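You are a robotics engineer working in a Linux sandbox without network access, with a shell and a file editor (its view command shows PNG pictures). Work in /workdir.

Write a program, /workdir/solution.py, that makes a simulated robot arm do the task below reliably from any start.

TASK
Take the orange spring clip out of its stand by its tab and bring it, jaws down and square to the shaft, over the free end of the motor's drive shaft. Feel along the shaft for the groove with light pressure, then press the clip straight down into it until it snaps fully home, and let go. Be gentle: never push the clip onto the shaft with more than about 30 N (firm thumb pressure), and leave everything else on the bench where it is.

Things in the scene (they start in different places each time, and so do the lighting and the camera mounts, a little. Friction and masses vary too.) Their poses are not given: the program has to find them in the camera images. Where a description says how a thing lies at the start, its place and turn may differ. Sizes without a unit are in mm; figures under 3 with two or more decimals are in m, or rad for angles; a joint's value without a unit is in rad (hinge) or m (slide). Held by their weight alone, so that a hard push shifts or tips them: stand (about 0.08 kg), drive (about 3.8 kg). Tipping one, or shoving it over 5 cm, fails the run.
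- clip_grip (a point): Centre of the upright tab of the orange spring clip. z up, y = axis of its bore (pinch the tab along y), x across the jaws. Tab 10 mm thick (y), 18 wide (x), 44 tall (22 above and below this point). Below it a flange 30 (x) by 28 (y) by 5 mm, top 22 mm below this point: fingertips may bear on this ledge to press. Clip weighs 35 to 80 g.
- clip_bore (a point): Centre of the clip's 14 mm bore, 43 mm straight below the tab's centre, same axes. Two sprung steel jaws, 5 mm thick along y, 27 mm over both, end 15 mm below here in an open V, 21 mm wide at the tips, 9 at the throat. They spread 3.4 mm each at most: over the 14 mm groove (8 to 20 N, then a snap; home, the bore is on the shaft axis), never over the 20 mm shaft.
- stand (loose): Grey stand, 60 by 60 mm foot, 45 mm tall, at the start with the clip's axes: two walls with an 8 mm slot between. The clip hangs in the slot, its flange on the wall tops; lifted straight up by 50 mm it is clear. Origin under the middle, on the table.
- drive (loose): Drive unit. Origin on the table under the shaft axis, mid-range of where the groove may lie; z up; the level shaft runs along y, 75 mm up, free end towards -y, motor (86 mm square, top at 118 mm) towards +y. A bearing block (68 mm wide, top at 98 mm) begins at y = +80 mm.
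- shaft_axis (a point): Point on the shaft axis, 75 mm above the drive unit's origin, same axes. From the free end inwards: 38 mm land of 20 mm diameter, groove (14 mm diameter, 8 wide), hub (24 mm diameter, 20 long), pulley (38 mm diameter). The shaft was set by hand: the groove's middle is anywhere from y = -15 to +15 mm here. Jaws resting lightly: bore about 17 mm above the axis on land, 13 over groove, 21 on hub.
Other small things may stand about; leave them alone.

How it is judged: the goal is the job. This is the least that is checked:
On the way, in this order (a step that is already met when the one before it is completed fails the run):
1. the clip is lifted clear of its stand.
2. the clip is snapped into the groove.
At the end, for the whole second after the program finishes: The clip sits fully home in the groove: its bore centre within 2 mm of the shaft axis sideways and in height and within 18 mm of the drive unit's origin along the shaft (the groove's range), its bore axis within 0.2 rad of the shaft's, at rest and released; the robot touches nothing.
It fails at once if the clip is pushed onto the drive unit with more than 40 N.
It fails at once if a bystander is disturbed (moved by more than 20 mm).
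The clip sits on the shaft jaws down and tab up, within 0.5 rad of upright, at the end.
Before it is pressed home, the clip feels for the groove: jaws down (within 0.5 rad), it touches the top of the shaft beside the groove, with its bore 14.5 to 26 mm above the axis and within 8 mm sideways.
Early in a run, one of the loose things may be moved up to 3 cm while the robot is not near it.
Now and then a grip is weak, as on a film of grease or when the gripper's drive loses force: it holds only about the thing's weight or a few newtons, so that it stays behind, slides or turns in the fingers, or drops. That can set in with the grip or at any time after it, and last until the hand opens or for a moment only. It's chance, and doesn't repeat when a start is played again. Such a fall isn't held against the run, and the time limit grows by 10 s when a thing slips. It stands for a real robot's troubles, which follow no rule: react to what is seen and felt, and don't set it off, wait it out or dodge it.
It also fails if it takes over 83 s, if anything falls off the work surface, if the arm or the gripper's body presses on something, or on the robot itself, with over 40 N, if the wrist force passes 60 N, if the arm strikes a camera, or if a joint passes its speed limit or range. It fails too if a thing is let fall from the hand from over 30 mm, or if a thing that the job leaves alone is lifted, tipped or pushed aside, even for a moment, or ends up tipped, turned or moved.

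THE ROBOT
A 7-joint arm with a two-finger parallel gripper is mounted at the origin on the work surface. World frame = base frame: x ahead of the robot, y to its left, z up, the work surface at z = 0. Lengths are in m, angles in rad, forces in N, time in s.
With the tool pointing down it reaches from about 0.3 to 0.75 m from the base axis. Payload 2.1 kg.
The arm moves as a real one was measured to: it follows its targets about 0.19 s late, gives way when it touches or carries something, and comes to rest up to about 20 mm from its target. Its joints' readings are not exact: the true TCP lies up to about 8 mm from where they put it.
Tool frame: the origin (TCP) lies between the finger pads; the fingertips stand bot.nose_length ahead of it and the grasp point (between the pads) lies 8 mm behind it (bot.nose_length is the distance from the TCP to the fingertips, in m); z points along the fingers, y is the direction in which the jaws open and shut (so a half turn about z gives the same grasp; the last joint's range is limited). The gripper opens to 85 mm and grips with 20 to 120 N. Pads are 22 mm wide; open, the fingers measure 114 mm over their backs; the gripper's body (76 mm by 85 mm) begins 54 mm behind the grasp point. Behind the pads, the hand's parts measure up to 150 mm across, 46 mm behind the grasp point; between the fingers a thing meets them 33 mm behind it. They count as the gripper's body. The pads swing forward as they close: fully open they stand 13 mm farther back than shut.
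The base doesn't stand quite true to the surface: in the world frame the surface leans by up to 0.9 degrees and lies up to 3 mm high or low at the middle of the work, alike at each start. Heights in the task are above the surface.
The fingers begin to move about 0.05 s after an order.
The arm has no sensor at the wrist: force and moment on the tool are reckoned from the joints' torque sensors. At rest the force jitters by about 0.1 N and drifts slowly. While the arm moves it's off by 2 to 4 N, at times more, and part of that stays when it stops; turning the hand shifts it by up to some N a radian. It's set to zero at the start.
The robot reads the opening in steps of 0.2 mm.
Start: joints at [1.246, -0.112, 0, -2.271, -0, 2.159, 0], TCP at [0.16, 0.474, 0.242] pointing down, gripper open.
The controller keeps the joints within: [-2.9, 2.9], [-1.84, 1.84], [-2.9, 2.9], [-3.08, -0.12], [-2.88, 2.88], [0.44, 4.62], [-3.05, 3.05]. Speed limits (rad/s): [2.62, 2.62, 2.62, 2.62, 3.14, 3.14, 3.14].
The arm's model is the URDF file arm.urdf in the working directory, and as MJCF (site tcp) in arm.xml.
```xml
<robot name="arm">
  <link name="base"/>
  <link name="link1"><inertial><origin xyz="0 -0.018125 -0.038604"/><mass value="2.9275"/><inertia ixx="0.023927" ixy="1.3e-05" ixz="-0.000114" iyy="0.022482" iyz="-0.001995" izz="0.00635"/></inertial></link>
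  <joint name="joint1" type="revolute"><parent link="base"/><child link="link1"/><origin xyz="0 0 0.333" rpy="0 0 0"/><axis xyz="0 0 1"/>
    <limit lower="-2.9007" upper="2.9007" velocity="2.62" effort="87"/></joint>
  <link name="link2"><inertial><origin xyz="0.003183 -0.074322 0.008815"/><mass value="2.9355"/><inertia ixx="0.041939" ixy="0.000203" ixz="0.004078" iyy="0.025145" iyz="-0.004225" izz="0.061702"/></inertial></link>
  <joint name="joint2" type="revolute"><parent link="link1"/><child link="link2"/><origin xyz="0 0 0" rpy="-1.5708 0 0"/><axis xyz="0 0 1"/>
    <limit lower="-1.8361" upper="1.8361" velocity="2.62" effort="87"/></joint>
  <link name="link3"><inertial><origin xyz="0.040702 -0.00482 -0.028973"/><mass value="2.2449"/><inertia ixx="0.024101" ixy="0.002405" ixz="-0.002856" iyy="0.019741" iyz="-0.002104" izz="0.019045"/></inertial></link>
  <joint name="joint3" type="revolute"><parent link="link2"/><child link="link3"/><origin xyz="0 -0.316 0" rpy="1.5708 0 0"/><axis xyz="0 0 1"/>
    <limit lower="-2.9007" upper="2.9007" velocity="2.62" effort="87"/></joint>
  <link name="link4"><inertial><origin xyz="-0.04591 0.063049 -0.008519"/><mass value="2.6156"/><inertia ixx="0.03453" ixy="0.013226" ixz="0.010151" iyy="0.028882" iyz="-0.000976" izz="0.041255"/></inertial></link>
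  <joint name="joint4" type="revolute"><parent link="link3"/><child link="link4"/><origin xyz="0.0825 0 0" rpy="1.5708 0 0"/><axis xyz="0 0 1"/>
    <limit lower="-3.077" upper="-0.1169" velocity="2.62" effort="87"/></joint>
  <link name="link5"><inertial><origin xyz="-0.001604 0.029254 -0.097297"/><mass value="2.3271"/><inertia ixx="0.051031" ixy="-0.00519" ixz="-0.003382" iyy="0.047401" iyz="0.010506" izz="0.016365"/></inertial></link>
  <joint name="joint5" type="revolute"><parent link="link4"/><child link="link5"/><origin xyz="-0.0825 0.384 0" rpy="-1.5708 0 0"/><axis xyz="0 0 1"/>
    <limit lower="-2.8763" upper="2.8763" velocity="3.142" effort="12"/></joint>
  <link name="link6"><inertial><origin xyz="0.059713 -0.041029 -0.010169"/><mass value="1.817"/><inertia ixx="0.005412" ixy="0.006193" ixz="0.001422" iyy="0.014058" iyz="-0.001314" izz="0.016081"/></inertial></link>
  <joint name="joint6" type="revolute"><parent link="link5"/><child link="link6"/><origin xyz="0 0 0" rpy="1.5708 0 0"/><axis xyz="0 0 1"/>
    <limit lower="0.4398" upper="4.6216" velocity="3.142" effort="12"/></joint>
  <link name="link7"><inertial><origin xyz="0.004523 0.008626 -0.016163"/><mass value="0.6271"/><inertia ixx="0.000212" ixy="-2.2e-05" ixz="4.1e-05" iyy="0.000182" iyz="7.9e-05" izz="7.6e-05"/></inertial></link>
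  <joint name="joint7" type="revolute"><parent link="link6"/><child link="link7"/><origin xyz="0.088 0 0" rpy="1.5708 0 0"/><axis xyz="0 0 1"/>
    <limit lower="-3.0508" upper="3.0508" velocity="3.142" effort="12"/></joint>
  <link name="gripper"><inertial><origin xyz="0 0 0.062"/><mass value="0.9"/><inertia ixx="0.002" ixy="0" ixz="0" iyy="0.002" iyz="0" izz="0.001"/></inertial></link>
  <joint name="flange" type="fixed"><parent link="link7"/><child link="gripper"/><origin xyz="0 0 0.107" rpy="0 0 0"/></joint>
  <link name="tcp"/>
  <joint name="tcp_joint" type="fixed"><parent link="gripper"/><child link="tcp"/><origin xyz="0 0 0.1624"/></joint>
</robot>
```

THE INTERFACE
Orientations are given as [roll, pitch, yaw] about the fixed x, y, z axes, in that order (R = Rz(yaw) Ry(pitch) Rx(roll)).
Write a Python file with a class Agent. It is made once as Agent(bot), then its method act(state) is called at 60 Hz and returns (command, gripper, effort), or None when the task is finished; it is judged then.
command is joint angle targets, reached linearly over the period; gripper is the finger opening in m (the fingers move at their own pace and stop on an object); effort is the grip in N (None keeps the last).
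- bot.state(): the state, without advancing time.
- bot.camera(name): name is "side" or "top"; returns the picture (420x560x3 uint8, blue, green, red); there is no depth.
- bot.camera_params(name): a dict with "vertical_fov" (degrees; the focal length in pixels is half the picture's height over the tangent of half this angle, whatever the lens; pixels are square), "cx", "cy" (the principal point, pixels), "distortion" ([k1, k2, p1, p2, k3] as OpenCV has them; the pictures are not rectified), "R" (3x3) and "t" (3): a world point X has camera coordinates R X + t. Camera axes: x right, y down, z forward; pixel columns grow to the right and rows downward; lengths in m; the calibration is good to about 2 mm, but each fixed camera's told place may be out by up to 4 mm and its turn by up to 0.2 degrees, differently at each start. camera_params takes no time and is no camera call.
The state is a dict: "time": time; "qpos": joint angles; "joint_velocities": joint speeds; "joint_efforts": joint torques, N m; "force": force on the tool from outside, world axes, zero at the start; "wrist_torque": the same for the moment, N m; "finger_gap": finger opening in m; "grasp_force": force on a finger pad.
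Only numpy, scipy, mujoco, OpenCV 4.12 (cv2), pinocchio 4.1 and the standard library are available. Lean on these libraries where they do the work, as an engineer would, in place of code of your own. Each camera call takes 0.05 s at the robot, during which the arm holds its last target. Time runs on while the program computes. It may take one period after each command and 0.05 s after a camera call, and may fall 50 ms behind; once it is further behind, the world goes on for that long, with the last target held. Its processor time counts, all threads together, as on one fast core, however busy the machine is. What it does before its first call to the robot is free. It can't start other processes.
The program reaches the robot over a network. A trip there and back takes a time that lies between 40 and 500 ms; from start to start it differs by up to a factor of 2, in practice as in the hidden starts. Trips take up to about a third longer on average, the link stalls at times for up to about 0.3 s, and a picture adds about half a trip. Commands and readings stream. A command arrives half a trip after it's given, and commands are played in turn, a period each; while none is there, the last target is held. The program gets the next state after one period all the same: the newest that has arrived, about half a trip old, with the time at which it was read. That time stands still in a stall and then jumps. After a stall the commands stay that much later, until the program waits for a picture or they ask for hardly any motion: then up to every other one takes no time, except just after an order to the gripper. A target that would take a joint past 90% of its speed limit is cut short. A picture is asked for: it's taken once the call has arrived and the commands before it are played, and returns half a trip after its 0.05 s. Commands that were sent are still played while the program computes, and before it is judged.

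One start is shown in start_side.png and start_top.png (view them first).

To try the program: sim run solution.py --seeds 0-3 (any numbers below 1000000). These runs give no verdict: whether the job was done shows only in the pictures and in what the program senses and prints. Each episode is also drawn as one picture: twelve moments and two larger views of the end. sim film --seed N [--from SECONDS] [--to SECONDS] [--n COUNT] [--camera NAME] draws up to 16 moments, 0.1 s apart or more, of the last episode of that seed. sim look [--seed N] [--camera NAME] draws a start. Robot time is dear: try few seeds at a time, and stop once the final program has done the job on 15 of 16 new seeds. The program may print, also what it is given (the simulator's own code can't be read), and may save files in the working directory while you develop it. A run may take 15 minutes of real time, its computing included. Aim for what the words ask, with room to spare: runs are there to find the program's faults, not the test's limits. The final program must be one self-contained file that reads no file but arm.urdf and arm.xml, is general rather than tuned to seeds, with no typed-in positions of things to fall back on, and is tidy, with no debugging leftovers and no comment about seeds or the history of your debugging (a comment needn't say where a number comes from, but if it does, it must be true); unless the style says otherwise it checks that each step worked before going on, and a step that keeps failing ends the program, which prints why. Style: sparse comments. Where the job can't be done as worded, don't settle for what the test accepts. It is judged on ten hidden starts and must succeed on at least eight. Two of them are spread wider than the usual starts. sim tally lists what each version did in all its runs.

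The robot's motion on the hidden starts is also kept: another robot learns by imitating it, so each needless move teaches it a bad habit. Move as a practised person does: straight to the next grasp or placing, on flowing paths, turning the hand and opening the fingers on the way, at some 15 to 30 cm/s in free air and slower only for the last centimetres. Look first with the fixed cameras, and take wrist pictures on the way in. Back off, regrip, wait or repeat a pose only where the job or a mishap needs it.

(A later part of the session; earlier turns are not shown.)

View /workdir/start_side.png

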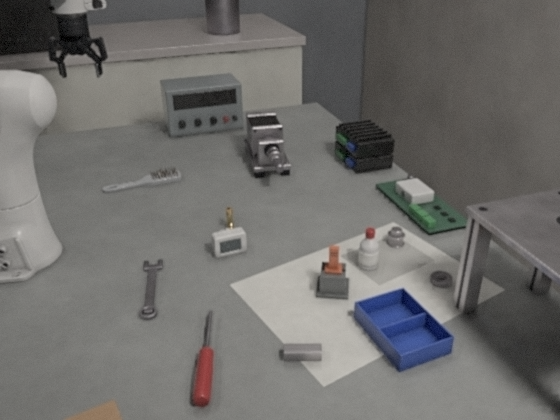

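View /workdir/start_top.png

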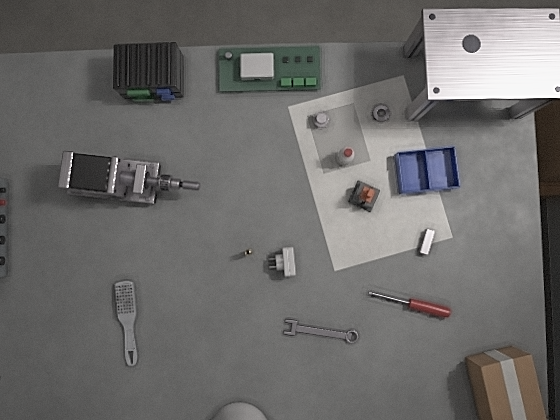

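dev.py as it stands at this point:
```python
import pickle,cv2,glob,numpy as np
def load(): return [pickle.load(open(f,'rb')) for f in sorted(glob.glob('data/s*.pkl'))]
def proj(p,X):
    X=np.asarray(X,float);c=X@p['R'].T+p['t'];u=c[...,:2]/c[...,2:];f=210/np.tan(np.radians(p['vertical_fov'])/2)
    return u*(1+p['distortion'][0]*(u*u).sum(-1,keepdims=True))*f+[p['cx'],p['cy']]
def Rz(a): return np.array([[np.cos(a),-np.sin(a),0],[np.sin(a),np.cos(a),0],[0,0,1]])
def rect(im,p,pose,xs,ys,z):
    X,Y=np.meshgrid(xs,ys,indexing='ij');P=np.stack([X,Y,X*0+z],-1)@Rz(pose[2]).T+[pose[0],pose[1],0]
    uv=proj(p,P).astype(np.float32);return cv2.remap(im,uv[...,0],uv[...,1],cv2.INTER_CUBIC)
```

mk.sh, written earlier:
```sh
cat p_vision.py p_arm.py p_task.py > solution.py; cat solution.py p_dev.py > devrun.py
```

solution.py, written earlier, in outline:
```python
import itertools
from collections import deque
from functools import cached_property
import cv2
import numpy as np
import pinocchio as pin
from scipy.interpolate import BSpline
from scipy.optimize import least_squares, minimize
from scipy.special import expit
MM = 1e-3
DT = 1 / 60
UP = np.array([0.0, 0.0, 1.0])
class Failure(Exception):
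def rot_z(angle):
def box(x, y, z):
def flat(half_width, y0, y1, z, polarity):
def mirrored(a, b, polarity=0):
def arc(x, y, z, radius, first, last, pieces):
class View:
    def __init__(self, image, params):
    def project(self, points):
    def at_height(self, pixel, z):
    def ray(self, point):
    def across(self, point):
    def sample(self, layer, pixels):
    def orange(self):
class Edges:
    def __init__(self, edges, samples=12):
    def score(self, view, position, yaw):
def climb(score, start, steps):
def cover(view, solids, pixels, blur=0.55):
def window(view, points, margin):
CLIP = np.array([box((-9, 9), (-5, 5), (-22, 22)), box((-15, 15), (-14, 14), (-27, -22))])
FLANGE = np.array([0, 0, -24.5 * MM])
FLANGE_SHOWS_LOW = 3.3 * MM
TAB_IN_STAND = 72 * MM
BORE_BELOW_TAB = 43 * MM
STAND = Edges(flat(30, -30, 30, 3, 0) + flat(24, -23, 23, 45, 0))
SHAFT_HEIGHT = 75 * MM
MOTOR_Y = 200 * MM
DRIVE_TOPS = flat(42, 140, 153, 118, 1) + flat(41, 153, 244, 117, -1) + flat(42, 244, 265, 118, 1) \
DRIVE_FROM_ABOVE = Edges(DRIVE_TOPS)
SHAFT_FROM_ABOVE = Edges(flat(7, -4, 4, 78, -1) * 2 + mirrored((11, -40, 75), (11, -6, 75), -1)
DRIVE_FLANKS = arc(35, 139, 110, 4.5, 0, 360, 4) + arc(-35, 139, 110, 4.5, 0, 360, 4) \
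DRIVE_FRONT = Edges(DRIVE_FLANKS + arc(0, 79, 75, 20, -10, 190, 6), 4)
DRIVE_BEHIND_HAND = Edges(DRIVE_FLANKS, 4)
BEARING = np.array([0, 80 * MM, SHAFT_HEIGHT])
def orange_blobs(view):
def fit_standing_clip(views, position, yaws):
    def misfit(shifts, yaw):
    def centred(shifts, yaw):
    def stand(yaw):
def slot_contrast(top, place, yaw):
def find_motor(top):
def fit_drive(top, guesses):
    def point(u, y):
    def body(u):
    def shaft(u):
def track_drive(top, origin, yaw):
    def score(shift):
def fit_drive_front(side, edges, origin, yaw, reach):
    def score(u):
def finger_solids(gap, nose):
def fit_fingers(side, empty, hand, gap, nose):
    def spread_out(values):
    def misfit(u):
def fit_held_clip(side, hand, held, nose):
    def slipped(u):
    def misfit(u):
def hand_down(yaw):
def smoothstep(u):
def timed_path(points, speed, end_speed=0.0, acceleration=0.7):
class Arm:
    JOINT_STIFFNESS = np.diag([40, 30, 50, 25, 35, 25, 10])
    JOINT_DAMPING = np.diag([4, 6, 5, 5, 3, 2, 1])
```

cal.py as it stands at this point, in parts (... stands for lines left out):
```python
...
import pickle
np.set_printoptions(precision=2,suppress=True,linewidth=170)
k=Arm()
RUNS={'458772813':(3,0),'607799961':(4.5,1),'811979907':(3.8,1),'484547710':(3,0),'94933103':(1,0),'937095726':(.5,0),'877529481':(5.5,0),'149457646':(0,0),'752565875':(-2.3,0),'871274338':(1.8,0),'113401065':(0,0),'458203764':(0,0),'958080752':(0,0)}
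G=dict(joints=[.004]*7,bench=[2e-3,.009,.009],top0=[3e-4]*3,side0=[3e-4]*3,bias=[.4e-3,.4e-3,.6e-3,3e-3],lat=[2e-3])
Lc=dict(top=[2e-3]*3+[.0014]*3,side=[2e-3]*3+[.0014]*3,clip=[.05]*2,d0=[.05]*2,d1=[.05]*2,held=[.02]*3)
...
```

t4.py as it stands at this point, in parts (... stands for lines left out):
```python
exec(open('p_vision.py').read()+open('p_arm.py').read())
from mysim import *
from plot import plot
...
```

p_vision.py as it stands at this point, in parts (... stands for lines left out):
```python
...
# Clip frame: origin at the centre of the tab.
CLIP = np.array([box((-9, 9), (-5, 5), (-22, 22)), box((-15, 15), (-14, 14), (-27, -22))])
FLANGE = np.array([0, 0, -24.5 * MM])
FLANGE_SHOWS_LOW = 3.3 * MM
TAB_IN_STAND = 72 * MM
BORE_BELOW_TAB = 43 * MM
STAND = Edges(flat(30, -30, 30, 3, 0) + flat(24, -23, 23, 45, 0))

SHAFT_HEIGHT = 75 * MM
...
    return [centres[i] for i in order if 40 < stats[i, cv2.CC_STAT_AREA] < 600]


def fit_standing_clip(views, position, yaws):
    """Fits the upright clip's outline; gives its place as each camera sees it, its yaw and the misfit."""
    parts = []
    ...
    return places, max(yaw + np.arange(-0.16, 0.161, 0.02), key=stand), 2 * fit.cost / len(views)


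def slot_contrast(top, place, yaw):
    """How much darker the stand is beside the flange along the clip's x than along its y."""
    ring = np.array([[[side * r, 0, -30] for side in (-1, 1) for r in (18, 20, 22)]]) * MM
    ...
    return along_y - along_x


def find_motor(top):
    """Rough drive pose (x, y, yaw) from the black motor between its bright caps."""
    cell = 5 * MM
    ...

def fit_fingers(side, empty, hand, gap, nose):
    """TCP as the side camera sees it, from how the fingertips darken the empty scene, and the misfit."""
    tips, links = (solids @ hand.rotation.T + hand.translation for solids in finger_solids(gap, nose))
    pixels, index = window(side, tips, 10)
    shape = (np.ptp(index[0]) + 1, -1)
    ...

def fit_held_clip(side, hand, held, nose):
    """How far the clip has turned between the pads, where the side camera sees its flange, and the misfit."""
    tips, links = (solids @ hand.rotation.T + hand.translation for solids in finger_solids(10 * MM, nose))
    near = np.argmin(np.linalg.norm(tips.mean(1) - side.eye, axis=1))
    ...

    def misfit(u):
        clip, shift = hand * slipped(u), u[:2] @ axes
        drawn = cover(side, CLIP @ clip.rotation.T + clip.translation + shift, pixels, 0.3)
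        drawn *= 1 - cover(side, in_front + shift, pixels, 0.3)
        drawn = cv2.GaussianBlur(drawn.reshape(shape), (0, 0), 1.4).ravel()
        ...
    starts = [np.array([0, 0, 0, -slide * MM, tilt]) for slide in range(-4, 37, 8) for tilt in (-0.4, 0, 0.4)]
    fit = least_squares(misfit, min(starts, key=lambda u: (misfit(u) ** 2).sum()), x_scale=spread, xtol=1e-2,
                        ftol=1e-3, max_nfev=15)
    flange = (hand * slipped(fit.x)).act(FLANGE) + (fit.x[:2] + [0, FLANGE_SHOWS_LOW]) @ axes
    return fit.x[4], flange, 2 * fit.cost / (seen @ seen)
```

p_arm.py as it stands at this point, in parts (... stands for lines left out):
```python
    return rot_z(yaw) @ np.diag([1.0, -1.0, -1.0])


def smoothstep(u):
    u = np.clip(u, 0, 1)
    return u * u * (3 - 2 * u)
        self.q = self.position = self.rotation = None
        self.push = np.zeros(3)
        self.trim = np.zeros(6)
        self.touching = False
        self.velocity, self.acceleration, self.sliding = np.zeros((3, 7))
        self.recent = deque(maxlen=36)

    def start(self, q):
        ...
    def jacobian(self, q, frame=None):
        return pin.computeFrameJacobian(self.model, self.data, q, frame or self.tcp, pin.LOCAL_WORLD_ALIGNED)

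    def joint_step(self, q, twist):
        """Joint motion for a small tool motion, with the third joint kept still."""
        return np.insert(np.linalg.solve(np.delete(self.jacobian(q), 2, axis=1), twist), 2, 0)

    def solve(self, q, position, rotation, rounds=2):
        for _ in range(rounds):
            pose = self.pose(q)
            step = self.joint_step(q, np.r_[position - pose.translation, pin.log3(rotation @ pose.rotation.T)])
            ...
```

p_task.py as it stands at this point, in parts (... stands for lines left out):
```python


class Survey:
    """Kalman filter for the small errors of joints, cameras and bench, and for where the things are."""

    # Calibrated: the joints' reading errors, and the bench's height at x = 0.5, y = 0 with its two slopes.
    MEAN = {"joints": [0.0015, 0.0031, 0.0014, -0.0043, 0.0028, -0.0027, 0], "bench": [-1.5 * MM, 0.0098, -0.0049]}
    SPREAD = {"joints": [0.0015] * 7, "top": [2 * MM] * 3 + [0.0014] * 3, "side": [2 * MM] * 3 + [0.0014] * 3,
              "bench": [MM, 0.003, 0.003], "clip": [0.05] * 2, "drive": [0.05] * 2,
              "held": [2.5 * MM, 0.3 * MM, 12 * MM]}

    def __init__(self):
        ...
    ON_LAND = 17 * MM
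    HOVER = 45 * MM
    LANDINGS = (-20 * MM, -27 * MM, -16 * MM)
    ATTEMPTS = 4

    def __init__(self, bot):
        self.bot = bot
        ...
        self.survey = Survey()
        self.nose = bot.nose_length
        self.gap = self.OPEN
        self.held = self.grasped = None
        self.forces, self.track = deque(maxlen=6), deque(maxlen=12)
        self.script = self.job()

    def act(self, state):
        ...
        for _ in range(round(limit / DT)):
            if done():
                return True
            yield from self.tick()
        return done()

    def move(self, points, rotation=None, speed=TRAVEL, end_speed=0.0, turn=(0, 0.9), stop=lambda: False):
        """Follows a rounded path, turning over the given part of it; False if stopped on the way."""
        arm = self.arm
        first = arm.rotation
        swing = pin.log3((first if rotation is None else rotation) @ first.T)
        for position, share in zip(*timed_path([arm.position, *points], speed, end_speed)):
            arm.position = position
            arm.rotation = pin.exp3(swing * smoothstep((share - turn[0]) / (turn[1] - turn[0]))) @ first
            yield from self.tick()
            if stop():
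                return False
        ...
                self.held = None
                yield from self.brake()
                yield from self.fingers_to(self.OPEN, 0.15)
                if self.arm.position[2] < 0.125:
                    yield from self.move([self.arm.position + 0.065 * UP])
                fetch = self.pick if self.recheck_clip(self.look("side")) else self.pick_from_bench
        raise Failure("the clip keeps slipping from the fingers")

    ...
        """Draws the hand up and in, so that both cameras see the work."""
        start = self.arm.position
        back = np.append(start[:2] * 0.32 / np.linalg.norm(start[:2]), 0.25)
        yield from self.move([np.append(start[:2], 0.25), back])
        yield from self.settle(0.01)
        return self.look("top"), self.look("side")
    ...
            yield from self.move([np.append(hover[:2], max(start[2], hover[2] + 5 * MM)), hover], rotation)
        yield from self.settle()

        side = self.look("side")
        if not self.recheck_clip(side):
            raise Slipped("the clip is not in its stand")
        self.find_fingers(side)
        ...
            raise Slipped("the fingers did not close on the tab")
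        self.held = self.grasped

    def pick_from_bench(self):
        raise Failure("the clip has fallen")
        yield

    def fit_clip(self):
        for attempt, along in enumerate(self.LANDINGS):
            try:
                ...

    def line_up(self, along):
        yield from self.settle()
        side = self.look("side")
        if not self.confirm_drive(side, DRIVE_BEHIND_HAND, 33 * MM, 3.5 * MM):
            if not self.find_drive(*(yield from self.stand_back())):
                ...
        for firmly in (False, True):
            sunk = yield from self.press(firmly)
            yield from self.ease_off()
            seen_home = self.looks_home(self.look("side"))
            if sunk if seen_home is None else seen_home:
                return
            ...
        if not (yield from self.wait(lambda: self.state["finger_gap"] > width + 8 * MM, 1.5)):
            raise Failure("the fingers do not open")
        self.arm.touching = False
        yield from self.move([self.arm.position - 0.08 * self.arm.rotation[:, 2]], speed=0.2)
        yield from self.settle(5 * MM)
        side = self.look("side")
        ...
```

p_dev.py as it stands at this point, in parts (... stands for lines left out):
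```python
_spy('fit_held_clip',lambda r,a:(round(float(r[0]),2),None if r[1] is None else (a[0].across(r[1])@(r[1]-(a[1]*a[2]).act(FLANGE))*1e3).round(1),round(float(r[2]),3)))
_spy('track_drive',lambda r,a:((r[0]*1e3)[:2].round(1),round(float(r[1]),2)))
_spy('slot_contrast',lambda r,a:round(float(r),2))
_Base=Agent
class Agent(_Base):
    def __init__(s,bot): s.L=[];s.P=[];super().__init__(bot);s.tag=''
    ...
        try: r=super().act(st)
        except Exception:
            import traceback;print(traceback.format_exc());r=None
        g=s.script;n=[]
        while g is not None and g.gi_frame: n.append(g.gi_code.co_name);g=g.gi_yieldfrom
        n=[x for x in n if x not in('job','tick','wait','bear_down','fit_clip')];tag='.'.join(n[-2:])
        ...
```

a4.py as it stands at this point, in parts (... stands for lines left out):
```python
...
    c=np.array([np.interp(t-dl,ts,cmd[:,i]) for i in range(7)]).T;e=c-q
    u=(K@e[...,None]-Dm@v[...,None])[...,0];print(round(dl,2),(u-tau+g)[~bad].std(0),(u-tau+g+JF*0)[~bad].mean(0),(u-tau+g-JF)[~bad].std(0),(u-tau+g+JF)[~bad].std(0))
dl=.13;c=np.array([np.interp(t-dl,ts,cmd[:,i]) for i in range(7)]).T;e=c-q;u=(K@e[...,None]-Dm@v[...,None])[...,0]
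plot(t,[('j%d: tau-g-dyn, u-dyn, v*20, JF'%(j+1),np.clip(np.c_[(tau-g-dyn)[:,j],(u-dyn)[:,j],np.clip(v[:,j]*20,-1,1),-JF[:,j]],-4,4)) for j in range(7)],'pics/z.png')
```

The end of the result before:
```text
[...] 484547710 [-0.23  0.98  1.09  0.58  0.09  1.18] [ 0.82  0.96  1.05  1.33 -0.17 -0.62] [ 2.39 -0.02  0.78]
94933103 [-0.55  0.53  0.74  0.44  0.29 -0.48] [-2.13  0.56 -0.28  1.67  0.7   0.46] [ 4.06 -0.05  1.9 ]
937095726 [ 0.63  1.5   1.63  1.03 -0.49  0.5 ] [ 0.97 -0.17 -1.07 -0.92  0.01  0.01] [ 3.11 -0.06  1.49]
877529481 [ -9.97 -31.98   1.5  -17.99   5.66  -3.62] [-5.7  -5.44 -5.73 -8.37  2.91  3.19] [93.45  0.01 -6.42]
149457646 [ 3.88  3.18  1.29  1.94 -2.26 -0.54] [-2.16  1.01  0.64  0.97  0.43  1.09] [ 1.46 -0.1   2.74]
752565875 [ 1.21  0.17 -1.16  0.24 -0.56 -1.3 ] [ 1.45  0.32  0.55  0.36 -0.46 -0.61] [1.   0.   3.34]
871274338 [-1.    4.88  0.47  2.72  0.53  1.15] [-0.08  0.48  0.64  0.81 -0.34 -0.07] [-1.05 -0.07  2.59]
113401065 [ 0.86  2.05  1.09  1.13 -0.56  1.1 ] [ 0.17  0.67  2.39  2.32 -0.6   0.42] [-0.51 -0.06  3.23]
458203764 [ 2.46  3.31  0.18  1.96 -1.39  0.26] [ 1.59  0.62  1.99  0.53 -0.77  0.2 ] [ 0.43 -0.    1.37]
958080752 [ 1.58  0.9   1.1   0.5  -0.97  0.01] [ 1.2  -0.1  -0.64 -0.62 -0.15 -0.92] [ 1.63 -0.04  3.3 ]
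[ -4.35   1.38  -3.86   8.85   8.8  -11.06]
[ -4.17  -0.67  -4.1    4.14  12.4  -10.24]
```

```bash
cd /workdir; sed -i "s/'877529481':(5.5,0),//" cal.py; python cal.py | egrep  '^(joints|bench|bias|lat|fi|nudge|home|wall|\[)'
```

```text
joints [ 0.95  2.91  0.99 -3.11  3.88 -3.86 -0.  ] [2.95 1.76 2.75 2.15 3.83 3.24 4.  ]
bench [-0.87  8.82 -4.96] [0.64 2.38 0.74]
bias [-0.14 -0.21  0.89 -3.27] [0.31 0.31 0.4  0.39]
lat [-1.3] [0.31]
fi0 [-0.02  0.24 -0.24  0.11 -0.35  0.23  0.77  0.23 -0.36 -0.12  0.13  0.34]
fi1 [-0.41  0.46  0.02 -0.21 -0.81  0.7  -0.33  0.44 -0.15 -0.31  2.04  0.16]
home0 [ 1.73 -0.8   0.25 -0.39  0.23  0.11  1.53  1.29  0.29 -0.63  0.23  1.22]
home1 [ 1.35 -0.01 -0.21  0.34  1.03 -0.28 -0.31  0.05 -0.23 -0.24 -0.17 -0.1 ]
nudge0 [ 2.24  2.71  1.    0.89  1.86 -0.85 -1.86 -0.7  -0.02 -0.55  0.04  0.42]
wall0 [ 0.22  0.25  0.05  0.05  0.93  0.37 -0.08 -0.47  0.05  0.77  0.09 -0.73]
[-2.75  2.59 -3.05  5.91  8.28 -1.35]
[-3.49  0.93 -3.21  0.95 10.22 -1.04]
```

```bash
cd /workdir; python - <<'E'
def sub(s,a,b):
    assert a in s,a
    return s.replace(a,b)
s=open('p_vision.py').read()
s=sub(s,"FLANGE_SHOWS_LOW = 3.3 * MM","# Below dark fingers the flange's colour shows this far right and up from where it is.\nFLANGE_BIAS = np.array([-1.7, -3.2]) * MM")
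s=sub(s,"(fit.x[:2] + [0, FLANGE_SHOWS_LOW])","(fit.x[:2] - FLANGE_BIAS)")
a=s.index("def fit_standing_clip");b=s.index("def slot_contrast")
s=s[:a]+'''class ClipOutline:
    """Compares the clip's outline with the orange in pictures, each of which may show it a little shifted."""

    def __init__(self, views, region):
        self.parts = []
        for view in views:
            pixels, index = window(view, region, 9)
            self.parts.append((view, pixels, view.orange[index]))
        self.unshifted = np.zeros(2 * len(views))

    def residuals(self, shifts, clip):
        solids = placed(CLIP, clip)
        residuals = []
        for (view, pixels, seen), shift in zip(self.parts, shifts.reshape(-1, 2)):
            drawn = cover(view, solids + np.append(shift, 0), pixels)
            gain = np.clip(drawn @ seen / (drawn @ drawn + 1e-6), 0.7, 1.3)
            residuals.append((drawn * gain - seen) / np.sqrt((drawn @ drawn + 1) * len(self.parts)))
        return np.concatenate(residuals)

    def misfit(self, shifts, clip):
        return (self.residuals(shifts, clip) ** 2).sum()

    def centre(self, shifts, clip):
        return least_squares(self.residuals, shifts, args=(clip,), x_scale=2 * MM, xtol=1e-2, ftol=1e-3, max_nfev=12).x


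def fit_standing_clip(views, position, yaws):
    """Place of the upright clip as each camera sees it, its yaw and the misfit."""
    outline = ClipOutline(views, CLIP + position)
    shifts = outline.centre(outline.unshifted, pin.SE3(rot_z(np.median(yaws)), position))
    yaw = min(yaws, key=lambda yaw: outline.misfit(shifts, pin.SE3(rot_z(yaw), position)))
    clip = pin.SE3(rot_z(yaw), position)
    shifts = outline.centre(shifts, clip)
    places = [position + np.append(shift, 0) for shift in shifts.reshape(-1, 2)]

    def stand(yaw):
        return sum(STAND.score(view, place - TAB_IN_STAND * UP, yaw) for view, place in zip(views, places))

    return places, max(yaw + np.arange(-0.16, 0.161, 0.02), key=stand), outline.misfit(shifts, clip)


def lying(middle, heading, rest):
    """Pose of a clip at rest on the bench, its orange part over the given point and its tab along the heading."""
    roll, pitch = rest
    rotation = rot_z(heading) @ pin.rpy.rpyToMatrix(0, np.pi / 2 - pitch, 0) @ rot_z(roll)
    position = middle + 7 * MM * rotation[:, 2]
    position[2] = -(CLIP @ rotation.T)[..., 2].min()
    return pin.SE3(rotation, position)


def fit_lying_clip(views, middle):
    """Place of the fallen clip as each camera sees it, its rotation and the misfit."""
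    outline = ClipOutline(views, box((-30, 30), (-30, 30), (-15, 15)) + middle)
    fits = []
    for rest in RESTS:
        shifts, headings = outline.unshifted, np.arange(0, 2 * np.pi, 0.2)
        for step in (0.1, 0.03, 0):
            heading = min(headings, key=lambda heading: outline.misfit(shifts, lying(middle, heading, rest)))
            clip = lying(middle, heading, rest)
            shifts = outline.centre(shifts, clip)
            headings = heading + step * np.arange(-3, 4)
        places = [clip.translation + np.append(shift, 0) for shift in shifts.reshape(-1, 2)]
        fits.append((places, clip.rotation, outline.misfit(shifts, clip)))
    return min(fits, key=lambda fit: fit[2])


'''+s[b:]
s=sub(s,"def flat(","def placed(points, pose):\n    return points @ pose.rotation.T + pose.translation\n\n\ndef flat(")
s=sub(s,"STAND = Edges","# Roll and pitch of a clip that lies on its flange and tab, or flange and jaws, on either side.\nRESTS = [(np.pi / 2, -0.2), (np.pi / 2, 0.35), (0, -0.135), (0, 0.07)]\nSTAND = Edges")
s=s.replace("solids @ hand.rotation.T + hand.translation for","placed(solids, hand) for").replace("CLIP @ clip.rotation.T + clip.translation + shift","placed(CLIP, clip) + shift")
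s=sub(s,"def find_motor",'''def clutter_gauge(top, middle):
    """Function giving the strongest edge, the fallen clip's aside, where a hand would lean over a lying clip."""
    edges = np.hypot(*np.gradient(cv2.GaussianBlur(top.grey, (0, 0), 1.5)))
    cv2.circle(edges, tuple(top.project(middle).astype(int).tolist()), 24, 0, -1)
    patch = np.stack(np.meshgrid(np.arange(-60, 151, 5), np.arange(-60, 61, 5), [10]), -1)[:, :, 0] * MM
    return lambda spot, heading: top.sample(edges, top.project(patch @ rot_z(heading).T + spot * [1, 1, 0])).max()


def find_motor''')
open('p_vision.py','w').write(s)

s=open('p_arm.py').read()
s=sub(s,"def smoothstep",'''def attitude(position, rotation):
    """The hand's lean from the vertical as a rotation vector, and its yaw counted from the base's heading."""
    axis = np.cross(rotation[:, 2], UP)
    lean = axis * np.arccos(np.clip(-rotation[2, 2], -1, 1)) / (np.linalg.norm(axis) + 1e-12)
    x = pin.exp3(-lean) @ rotation[:, 0]
    heading = np.arctan2(position[1], position[0])
    return np.append(lean[:2], (np.arctan2(x[1], x[0]) - heading + np.pi) % (2 * np.pi) - np.pi + heading)


def from_attitude(angles):
    return pin.exp3(np.append(angles[:2], 0)) @ hand_down(angles[2])


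def smoothstep''')
a=s.index("    def joint_step");b=s.index("    def solve")
s=s[:a]+'''    def joint_step(self, q, twist):
        """Joint motion for a small tool motion, using only the joints that are free."""
        jacobian = self.jacobian(q) * self.free
        return jacobian.T @ np.linalg.solve(jacobian @ jacobian.T + 1e-6 * np.eye(6), twist)

'''+s[b:]
s=sub(s,"        self.touching = False\n","        self.touching = False\n        self.free = np.array([1, 1, 0, 1, 1, 1, 1])\n")
s=sub(s,"    def stray",'''    def joint_travel(self, *goals):
        """How far the joints turn on the way through the given poses; infinite if they are out of easy reach."""
        q, travel = self.q, 0.0
        start = np.r_[self.position, attitude(self.position, self.rotation)]
        for goal in goals:
            end = np.r_[goal.translation, attitude(goal.translation, goal.rotation)]
            for way in np.linspace(start, end, 12)[1:]:
                q, before = self.solve(q, way[:3], from_attitude(way[3:]), 3), q
                missed = np.linalg.norm(self.pose(q).translation - way[:3]) > MM
                if missed or (q < self.RANGE[0] + 0.15).any() or (q > self.RANGE[1] - 0.15).any() or q[3] > -0.7:
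                    return np.inf
                travel += np.linalg.norm(q - before)
            start = end
        return travel

    def stray''')
open('p_arm.py','w').write(s)

s=open('p_task.py').read()
s=sub(s,'[0.0015, 0.0031, 0.0014, -0.0043, 0.0028, -0.0027, 0], "bench": [-1.5 * MM, 0.0098, -0.0049]','[0.001, 0.0029, 0.001, -0.0031, 0.0039, -0.0039, 0], "bench": [-0.9 * MM, 0.0088, -0.005]')
a=s.index("        first = arm.rotation");b=s.index("            yield from self.tick()\n            if stop()")
s=s[:a]+'''        first = attitude(arm.position, arm.rotation)
        swing = attitude(points[-1], arm.rotation if rotation is None else rotation) - first
        length = np.linalg.norm(np.diff([arm.position, *points], axis=0), axis=1).sum()
        speed = min(speed, self.TURN_RATE * length * (turn[1] - turn[0]) / (np.linalg.norm(swing) + 1e-6))
        for position, share in zip(*timed_path([arm.position, *points], speed, end_speed)):
            arm.position = position
            arm.rotation = from_attitude(first + swing * smoothstep((share - turn[0]) / (turn[1] - turn[0])))
'''+s[b:]
s=sub(s,"    OPEN = 38","    TURN_RATE = 1.0\n    OPEN = 38")
s=sub(s,"self.held = self.grasped = None\n","self.held = self.grasped = None\n        self.leaning = False\n")
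s=sub(s,"if self.recheck_clip(self.look(\"side\")) else","if not self.leaning and self.recheck_clip(self.look(\"side\")) else")
s=sub(s,"if self.arm.position[2] < 0.125:","if self.arm.position[2] < 0.125:")
s=sub(s,"yield from self.move([np.append(start[:2], 0.25), back])","yield from self.move([np.append(start[:2], 0.25), back], hand_down(np.arctan2(start[1], start[0])), turn=(0.2, 1))")
s=sub(s,"""        side = self.look("side")
        if not self.confirm_drive""","""        if self.leaning:
            return
        side = self.look("side")
        if not self.confirm_drive""")
s=sub(s,'seen_home = self.looks_home(self.look("side"))','seen_home = None if self.leaning else self.looks_home(self.look("side"))')
s=sub(s,"        yield from self.move([self.arm.position - 0.08 * self.arm.rotation[:, 2]], speed=0.2)","        clear = self.arm.position - 0.035 * self.arm.rotation[:, 2]\n        yield from self.move([clear, clear + 0.045 * UP], speed=0.2)")
a=s.index("    def pick_from_bench");b=s.index("    def fit_clip")
s=s[:a]+s[b:]+'''
    # A fallen clip is pinched with the hand leaning one way, and stands upright with it leaning the other way.

    def find_lying_clip(self, top, side):
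        fits = []
        for blob in orange_blobs(top):
            middle = top.at_height(blob, 12 * MM)
            if 0.25 < np.linalg.norm(middle[:2]) < 0.8:
                in_both = any(np.linalg.norm(other - side.project(middle)) < 10 for other in orange_blobs(side))
                fits.append(fit_lying_clip([top, side][:1 + in_both], middle))
        if not fits or min(fit[2] for fit in fits) > 0.3:
            raise Failure("the clip has fallen and is not seen lying on the bench")
        places, rotation, _ = min(fits, key=lambda fit: fit[2])
        self.survey.forget("fallen")
        for camera, view, place in zip(("top", "side"), (top, side), places):
            self.note(camera, view, "fallen", places[0], place, 1.5 * MM)
        return pin.SE3(rotation, self.locate("fallen", places[0]))

    def has_room(self, hand):
        """Whether the hand can come down to this pose without meeting the drive or the stand."""
        stand = pin.SE3(rot_z(self.clip_yaw), self.clip_point * [1, 1, 0])
        for frame, (low, high) in ((self.drive, DRIVE_BODY), (self.drive, DRIVE_SHAFT), (stand, STAND_BODY)):
            centres = placed(HAND_BALLS[:, :3], frame.inverse() * hand)
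            if (np.linalg.norm(centres - np.clip(centres, low, high), axis=1) < HAND_BALLS[:, 3]).any():
                return False
        return True

    def pinches(self, clip, leans):
        """Ways of holding a lying clip's tab, with the hand leaning over the tab's end."""
        ahead = clip.rotation[:, 2] * [1, 1, 0] / np.linalg.norm(clip.rotation[:2, 2])
        corner = np.append((clip.translation + 3 * MM * ahead)[:2], placed(CLIP, clip)[..., 2].min() + 3 * MM)
        for lean, sign in itertools.product(leans, (1, -1)):
            z = -np.cos(lean) * UP - np.sin(lean) * ahead
            y = sign * np.cross(UP, ahead)
            tcp = corner - self.nose * z + 11 * MM * (np.sin(lean) * UP - np.cos(lean) * ahead)
            hand = pin.SE3(np.column_stack([np.cross(y, z), y, z]), tcp)
            if self.has_room(hand):
                yield hand.inverse() * clip

    def upright_hold(self, clip):
        """The easiest hold on a lying clip with which it can be put on the shaft, or None."""
        seated = pin.SE3(self.drive.rotation, self.on_shaft(0, BORE_BELOW_TAB))
        share = (np.pi / 2 - np.arcsin(clip.rotation[2, 2])) / 2
        options = []
        for held, flip in itertools.product(self.pinches(clip, (share, share - 0.2)), (0, np.pi)):
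            turn = pin.SE3(rot_z(flip), np.zeros(3))
            there = seated * (held * turn).inverse()
            if there.rotation[:, 2] @ self.drive.rotation[:, 1] > -0.3:
                options.append((self.arm.joint_travel(clip * held.inverse(), there), clip * turn, held * turn))
        travel, *best = min(options, key=lambda option: option[0], default=[np.inf])
        return best if travel < np.inf else None

    def clear_spot(self, clip, clutter):
        """A nearby lying pose from which the clip can be taken with the hand leaning."""
        heading = np.arctan2(clip.rotation[1, 2], clip.rotation[0, 2])
        steps = np.arange(-0.24, 0.25, 0.03)
        shifts = sorted(itertools.product(steps, steps, [0]), key=np.linalg.norm)
        for spot in clip.translation + np.array(shifts):
            for side in (1, -1) if 0.38 < np.linalg.norm(spot[:2]) < 0.68 else ():
                for new_heading in np.arctan2(spot[1], spot[0]) + side * np.array([1.57, 1.1, 2.0]):
                    if clutter(spot, new_heading) < self.BARE_BENCH:
                        rise = (self.locate("fallen", spot) - self.locate("fallen", clip.translation))[2]
                        pose = pin.SE3(rot_z(new_heading - heading) @ clip.rotation, spot + rise * UP)
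                        if self.upright_hold(pose):
                            return pose
        raise Failure("there is no room on the bench to take the fallen clip")

    def reach_down(self, clip, held):
        """Brings the hand down from above to a place on the bench, stopping early if it touches."""
        goal, rotation = self.aim(clip, held)
        start = self.arm.position
        yield from self.move([np.append(start[:2], max(start[2], 0.2)), np.append(goal[:2], 0.2),
                              np.append(goal[:2], 0.13)], rotation, end_speed=0.08, turn=(0.15, 0.85))
        free = self.force[2]
        yield from self.move([goal + 12 * MM * UP], speed=0.1, stop=lambda: self.force[2] - free > 9)
        yield from self.settle()
        if self.hand.translation[2] > goal[2] + 20 * MM:
            yield from self.move([self.hand.translation + 0.03 * UP])
            raise Failure("something is in the way of the fallen clip")
        free = self.force[2]
        if not (yield from self.move([goal], speed=0.02, stop=lambda: self.force[2] - free > 5)):
            yield from self.move([self.hand.translation + MM * UP], speed=0.02)
        yield from self.settle(1.5 * MM)

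    def take_lying(self, clip, held):
        self.grasped = held
        width = 18 * MM if abs(held.rotation[1, 0]) > 0.7 else 10 * MM
        self.gap = width + 24 * MM
        yield from self.reach_down(clip, held)
        yield from self.close()
        yield from self.secure(width)
        yield from self.move([self.arm.position + 0.1 * UP], speed=0.2, end_speed=0.08)

    def pick_from_bench(self):
        self.leaning = True
        self.arm.free[:] = 1
        self.survey.forget("held")
        for _ in range(self.ATTEMPTS - 1):
            top, side = yield from self.stand_back()
            clip = self.find_lying_clip(top, side)
            clutter = clutter_gauge(top, clip.act(np.array([0, 0, -17 * MM])))
            hold = self.upright_hold(clip)
            if hold and clutter(clip.translation, np.arctan2(*clip.rotation[1::-1, 2])) < self.BARE_BENCH:
                yield from self.take_lying(*hold)
                hover, rotation = self.over_shaft(self.LANDINGS[0], self.HOVER)
                yield from self.move([np.append(self.arm.position[:2], 0.22), np.append(hover[:2], 0.22), hover],
                                     rotation, turn=(0.15, 0.8))
                return

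            spot = self.clear_spot(clip, clutter)
            options = [(self.arm.joint_travel(clip * held.inverse(), spot * held.inverse()), held)
                       for held in self.pinches(clip, (0, 0.4, 0.8))]
            travel, held = min(options, key=lambda option: option[0], default=(np.inf, None))
            if travel == np.inf:
                raise Failure("the clip has fallen where the hand cannot get at it")
            yield from self.take_lying(clip, held)
            yield from self.reach_down(spot, held)
            self.held, self.gap = None, self.state["finger_gap"] + 24 * MM
            yield from self.wait(lambda: self.state["finger_gap"] > self.gap - 8 * MM, 1.0)
        raise Failure("the fallen clip does not lie so that it can be taken")
'''
s=sub(s,'"drive": [0.05] * 2,\n              "held"','"drive": [0.05] * 2,\n              "fallen": [0.05] * 2, "held"')
s=sub(s,"    ATTEMPTS = 4\n","    BARE_BENCH = 0.025\n    ATTEMPTS = 4\n")
s=sub(s,"class Survey:",'''# Bounds for keeping clear: boxes as (low, high) corners, and the hand and wrist as balls (x, y, z, radius).
DRIVE_BODY = np.array([(-55, 65, 0), (55, 285, 120)]) * MM
DRIVE_SHAFT = np.array([(-16, -55, 0), (16, 65, 92)]) * MM
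STAND_BODY = np.array([(-28, -28, 0), (28, 28, 45)]) * MM
HAND_BALLS = np.array([(0, side * y, z, radius) for side in (1, -1) for y, z, radius in
                       [(22, -5, 14), (35, -35, 18), (48, -58, 22), (0, -90, 46), (0, -140, 48), (0, -200, 75),
                        (0, -280, 75)]]) * MM


class Survey:''')
open('p_task.py','w').write(s)
s=open('p_dev.py').read()
s=sub(s,"_Base=Agent","_spy('fit_lying_clip',lambda r,a:(np.round(np.array(r[0])*1e3,1).tolist(),r[1][:,2],r[1][2],round(float(r[2]),3)))\n_DROP=None\n_Base=Agent")
s=sub(s,"        g=s.script;","""        if _DROP is not None and r is not None and not s.leaning and s.held is not None:
            s.n=getattr(s,'n',0)+1
            if _DROP<s.n<_DROP+14: r=(r[0],.022,r[2])
        g=s.script;""")
open('p_dev.py','w').write(s)
E
sh mk.sh; cat > t7.py <<'E'
from solution import *
import pickle,time
np.set_printoptions(precision=2,suppress=True,linewidth=170)
class B: nose_length=.011
L,P,I=pickle.load(open('data/r_877529481.pkl','rb'));a=Agent(B());top,side=View(*P[0][2:4]),View(*P[1][2:4]);a.find_clip(top,side);a.find_drive(top,side)
t=time.time();c=a.find_lying_clip(View(*P[-1][2:4]),View(*P[-2][2:4]));print(c,time.time()-t)
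a.arm.free[:]=1;p=np.array([.32,0,.25]);a.arm.start(a.arm.solve(np.array([0,-.3,0,-2.5,0,2.2,0]),p,hand_down(0),20))
for gx in(.44,.55,.68):
 a.drive=pin.SE3(rot_z(.15),np.array([gx,.12,0]))
 for rest in RESTS:
  print(gx,rest,[int(a.upright_hold(lying(np.array([.42,-.05,0]),h,rest)) is not None) for h in np.arange(0,6.28,.4)])
from dev import load
out=[]
for d in load()[:8]:
    top=View(d['top'],d['top_p']);side=View(d['side'],d['side_p']);a.find_clip(top,side);a.find_drive(top,side);m=(a.clip_point+a.drive.translation)/2*[1,1,0];c=lying(m,1,RESTS[0]);t=time.time()
    try: s=a.clear_spot(c,clutter_gauge(top,m));print(s.translation-c.translation,s.rotation[:,2],time.time()-t)
    except Failure as e:print(e,time.time()-t)
    e=np.hypot(*np.gradient(cv2.GaussianBlur(top.grey,(0,0),1.5)));out.append((e>.025)*255)
cv2.imwrite('pics/z.png',np.vstack([np.hstack(out[:3]),np.hstack(out[3:6])]).astype(np.uint8))
E
python t7.py
```

View /workdir/pics/z.png

```text
  R =
  0.925815  -0.129608   0.355062
  0.377978    0.31746  -0.869685
-5.752e-17   0.939373   0.342898
  p =   0.557106 -0.0585914  0.0221735
 0.759558916091919
0.44 (1.5707963267948966, -0.2) [1, 1, 1, 0, 0, 1, 0, 0, 0, 0, 0, 1, 1, 1, 1, 1]
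0.44 (1.5707963267948966, 0.35) [1, 1, 1, 1, 1, 1, 0, 0, 0, 0, 1, 1, 1, 1, 1, 1]
0.44 (0, -0.135) [1, 1, 1, 0, 0, 1, 0, 0, 0, 0, 0, 1, 1, 1, 1, 1]
0.44 (0, 0.07) [1, 1, 1, 1, 1, 1, 0, 0, 0, 0, 0, 1, 1, 1, 1, 1]
0.55 (1.5707963267948966, -0.2) [1, 1, 1, 1, 1, 1, 0, 0, 0, 0, 0, 1, 1, 1, 1, 1]
0.55 (1.5707963267948966, 0.35) [1, 1, 1, 1, 1, 1, 1, 0, 0, 0, 1, 1, 1, 1, 1, 1]
0.55 (0, -0.135) [1, 0, 0, 0, 0, 0, 0, 0, 0, 0, 0, 0, 0, 0, 0, 0]
0.55 (0, 0.07) [1, 1, 1, 1, 1, 1, 0, 0, 0, 0, 0, 1, 1, 0, 0, 1]
0.68 (1.5707963267948966, -0.2) [1, 1, 1, 1, 1, 1, 0, 0, 0, 0, 0, 1, 1, 1, 1, 1]
0.68 (1.5707963267948966, 0.35) [1, 1, 1, 1, 1, 1, 1, 0, 0, 0, 1, 1, 1, 1, 1, 1]
0.68 (0, -0.135) [1, 1, 1, 1, 1, 1, 0, 0, 0, 0, 0, 1, 1, 0, 0, 1]
0.68 (0, 0.07) [1, 1, 1, 1, 1, 1, 0, 0, 0, 0, 0, 1, 1, 0, 1, 1]
[0. 0. 0.] [-0.39  0.9  -0.2 ] 0.011633157730102539
[ 0.12 -0.03  0.  ] [ 0.54  0.82 -0.2 ] 0.09477376937866211
[0. 0. 0.] [-0.24  0.95 -0.2 ] 0.028151750564575195
[0.03 0.   0.  ] [ 0.52  0.83 -0.2 ] 0.01600790023803711
[0. 0. 0.] [-0.33  0.92 -0.2 ] 0.018607378005981445
[0. 0. 0.] [ 0.5   0.84 -0.2 ] 0.017992258071899414
[0. 0. 0.] [ 0.55  0.81 -0.2 ] 0.017520666122436523
[ 0.   -0.03  0.  ] [ 0.05  0.98 -0.2 ] 0.01301121711730957
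```

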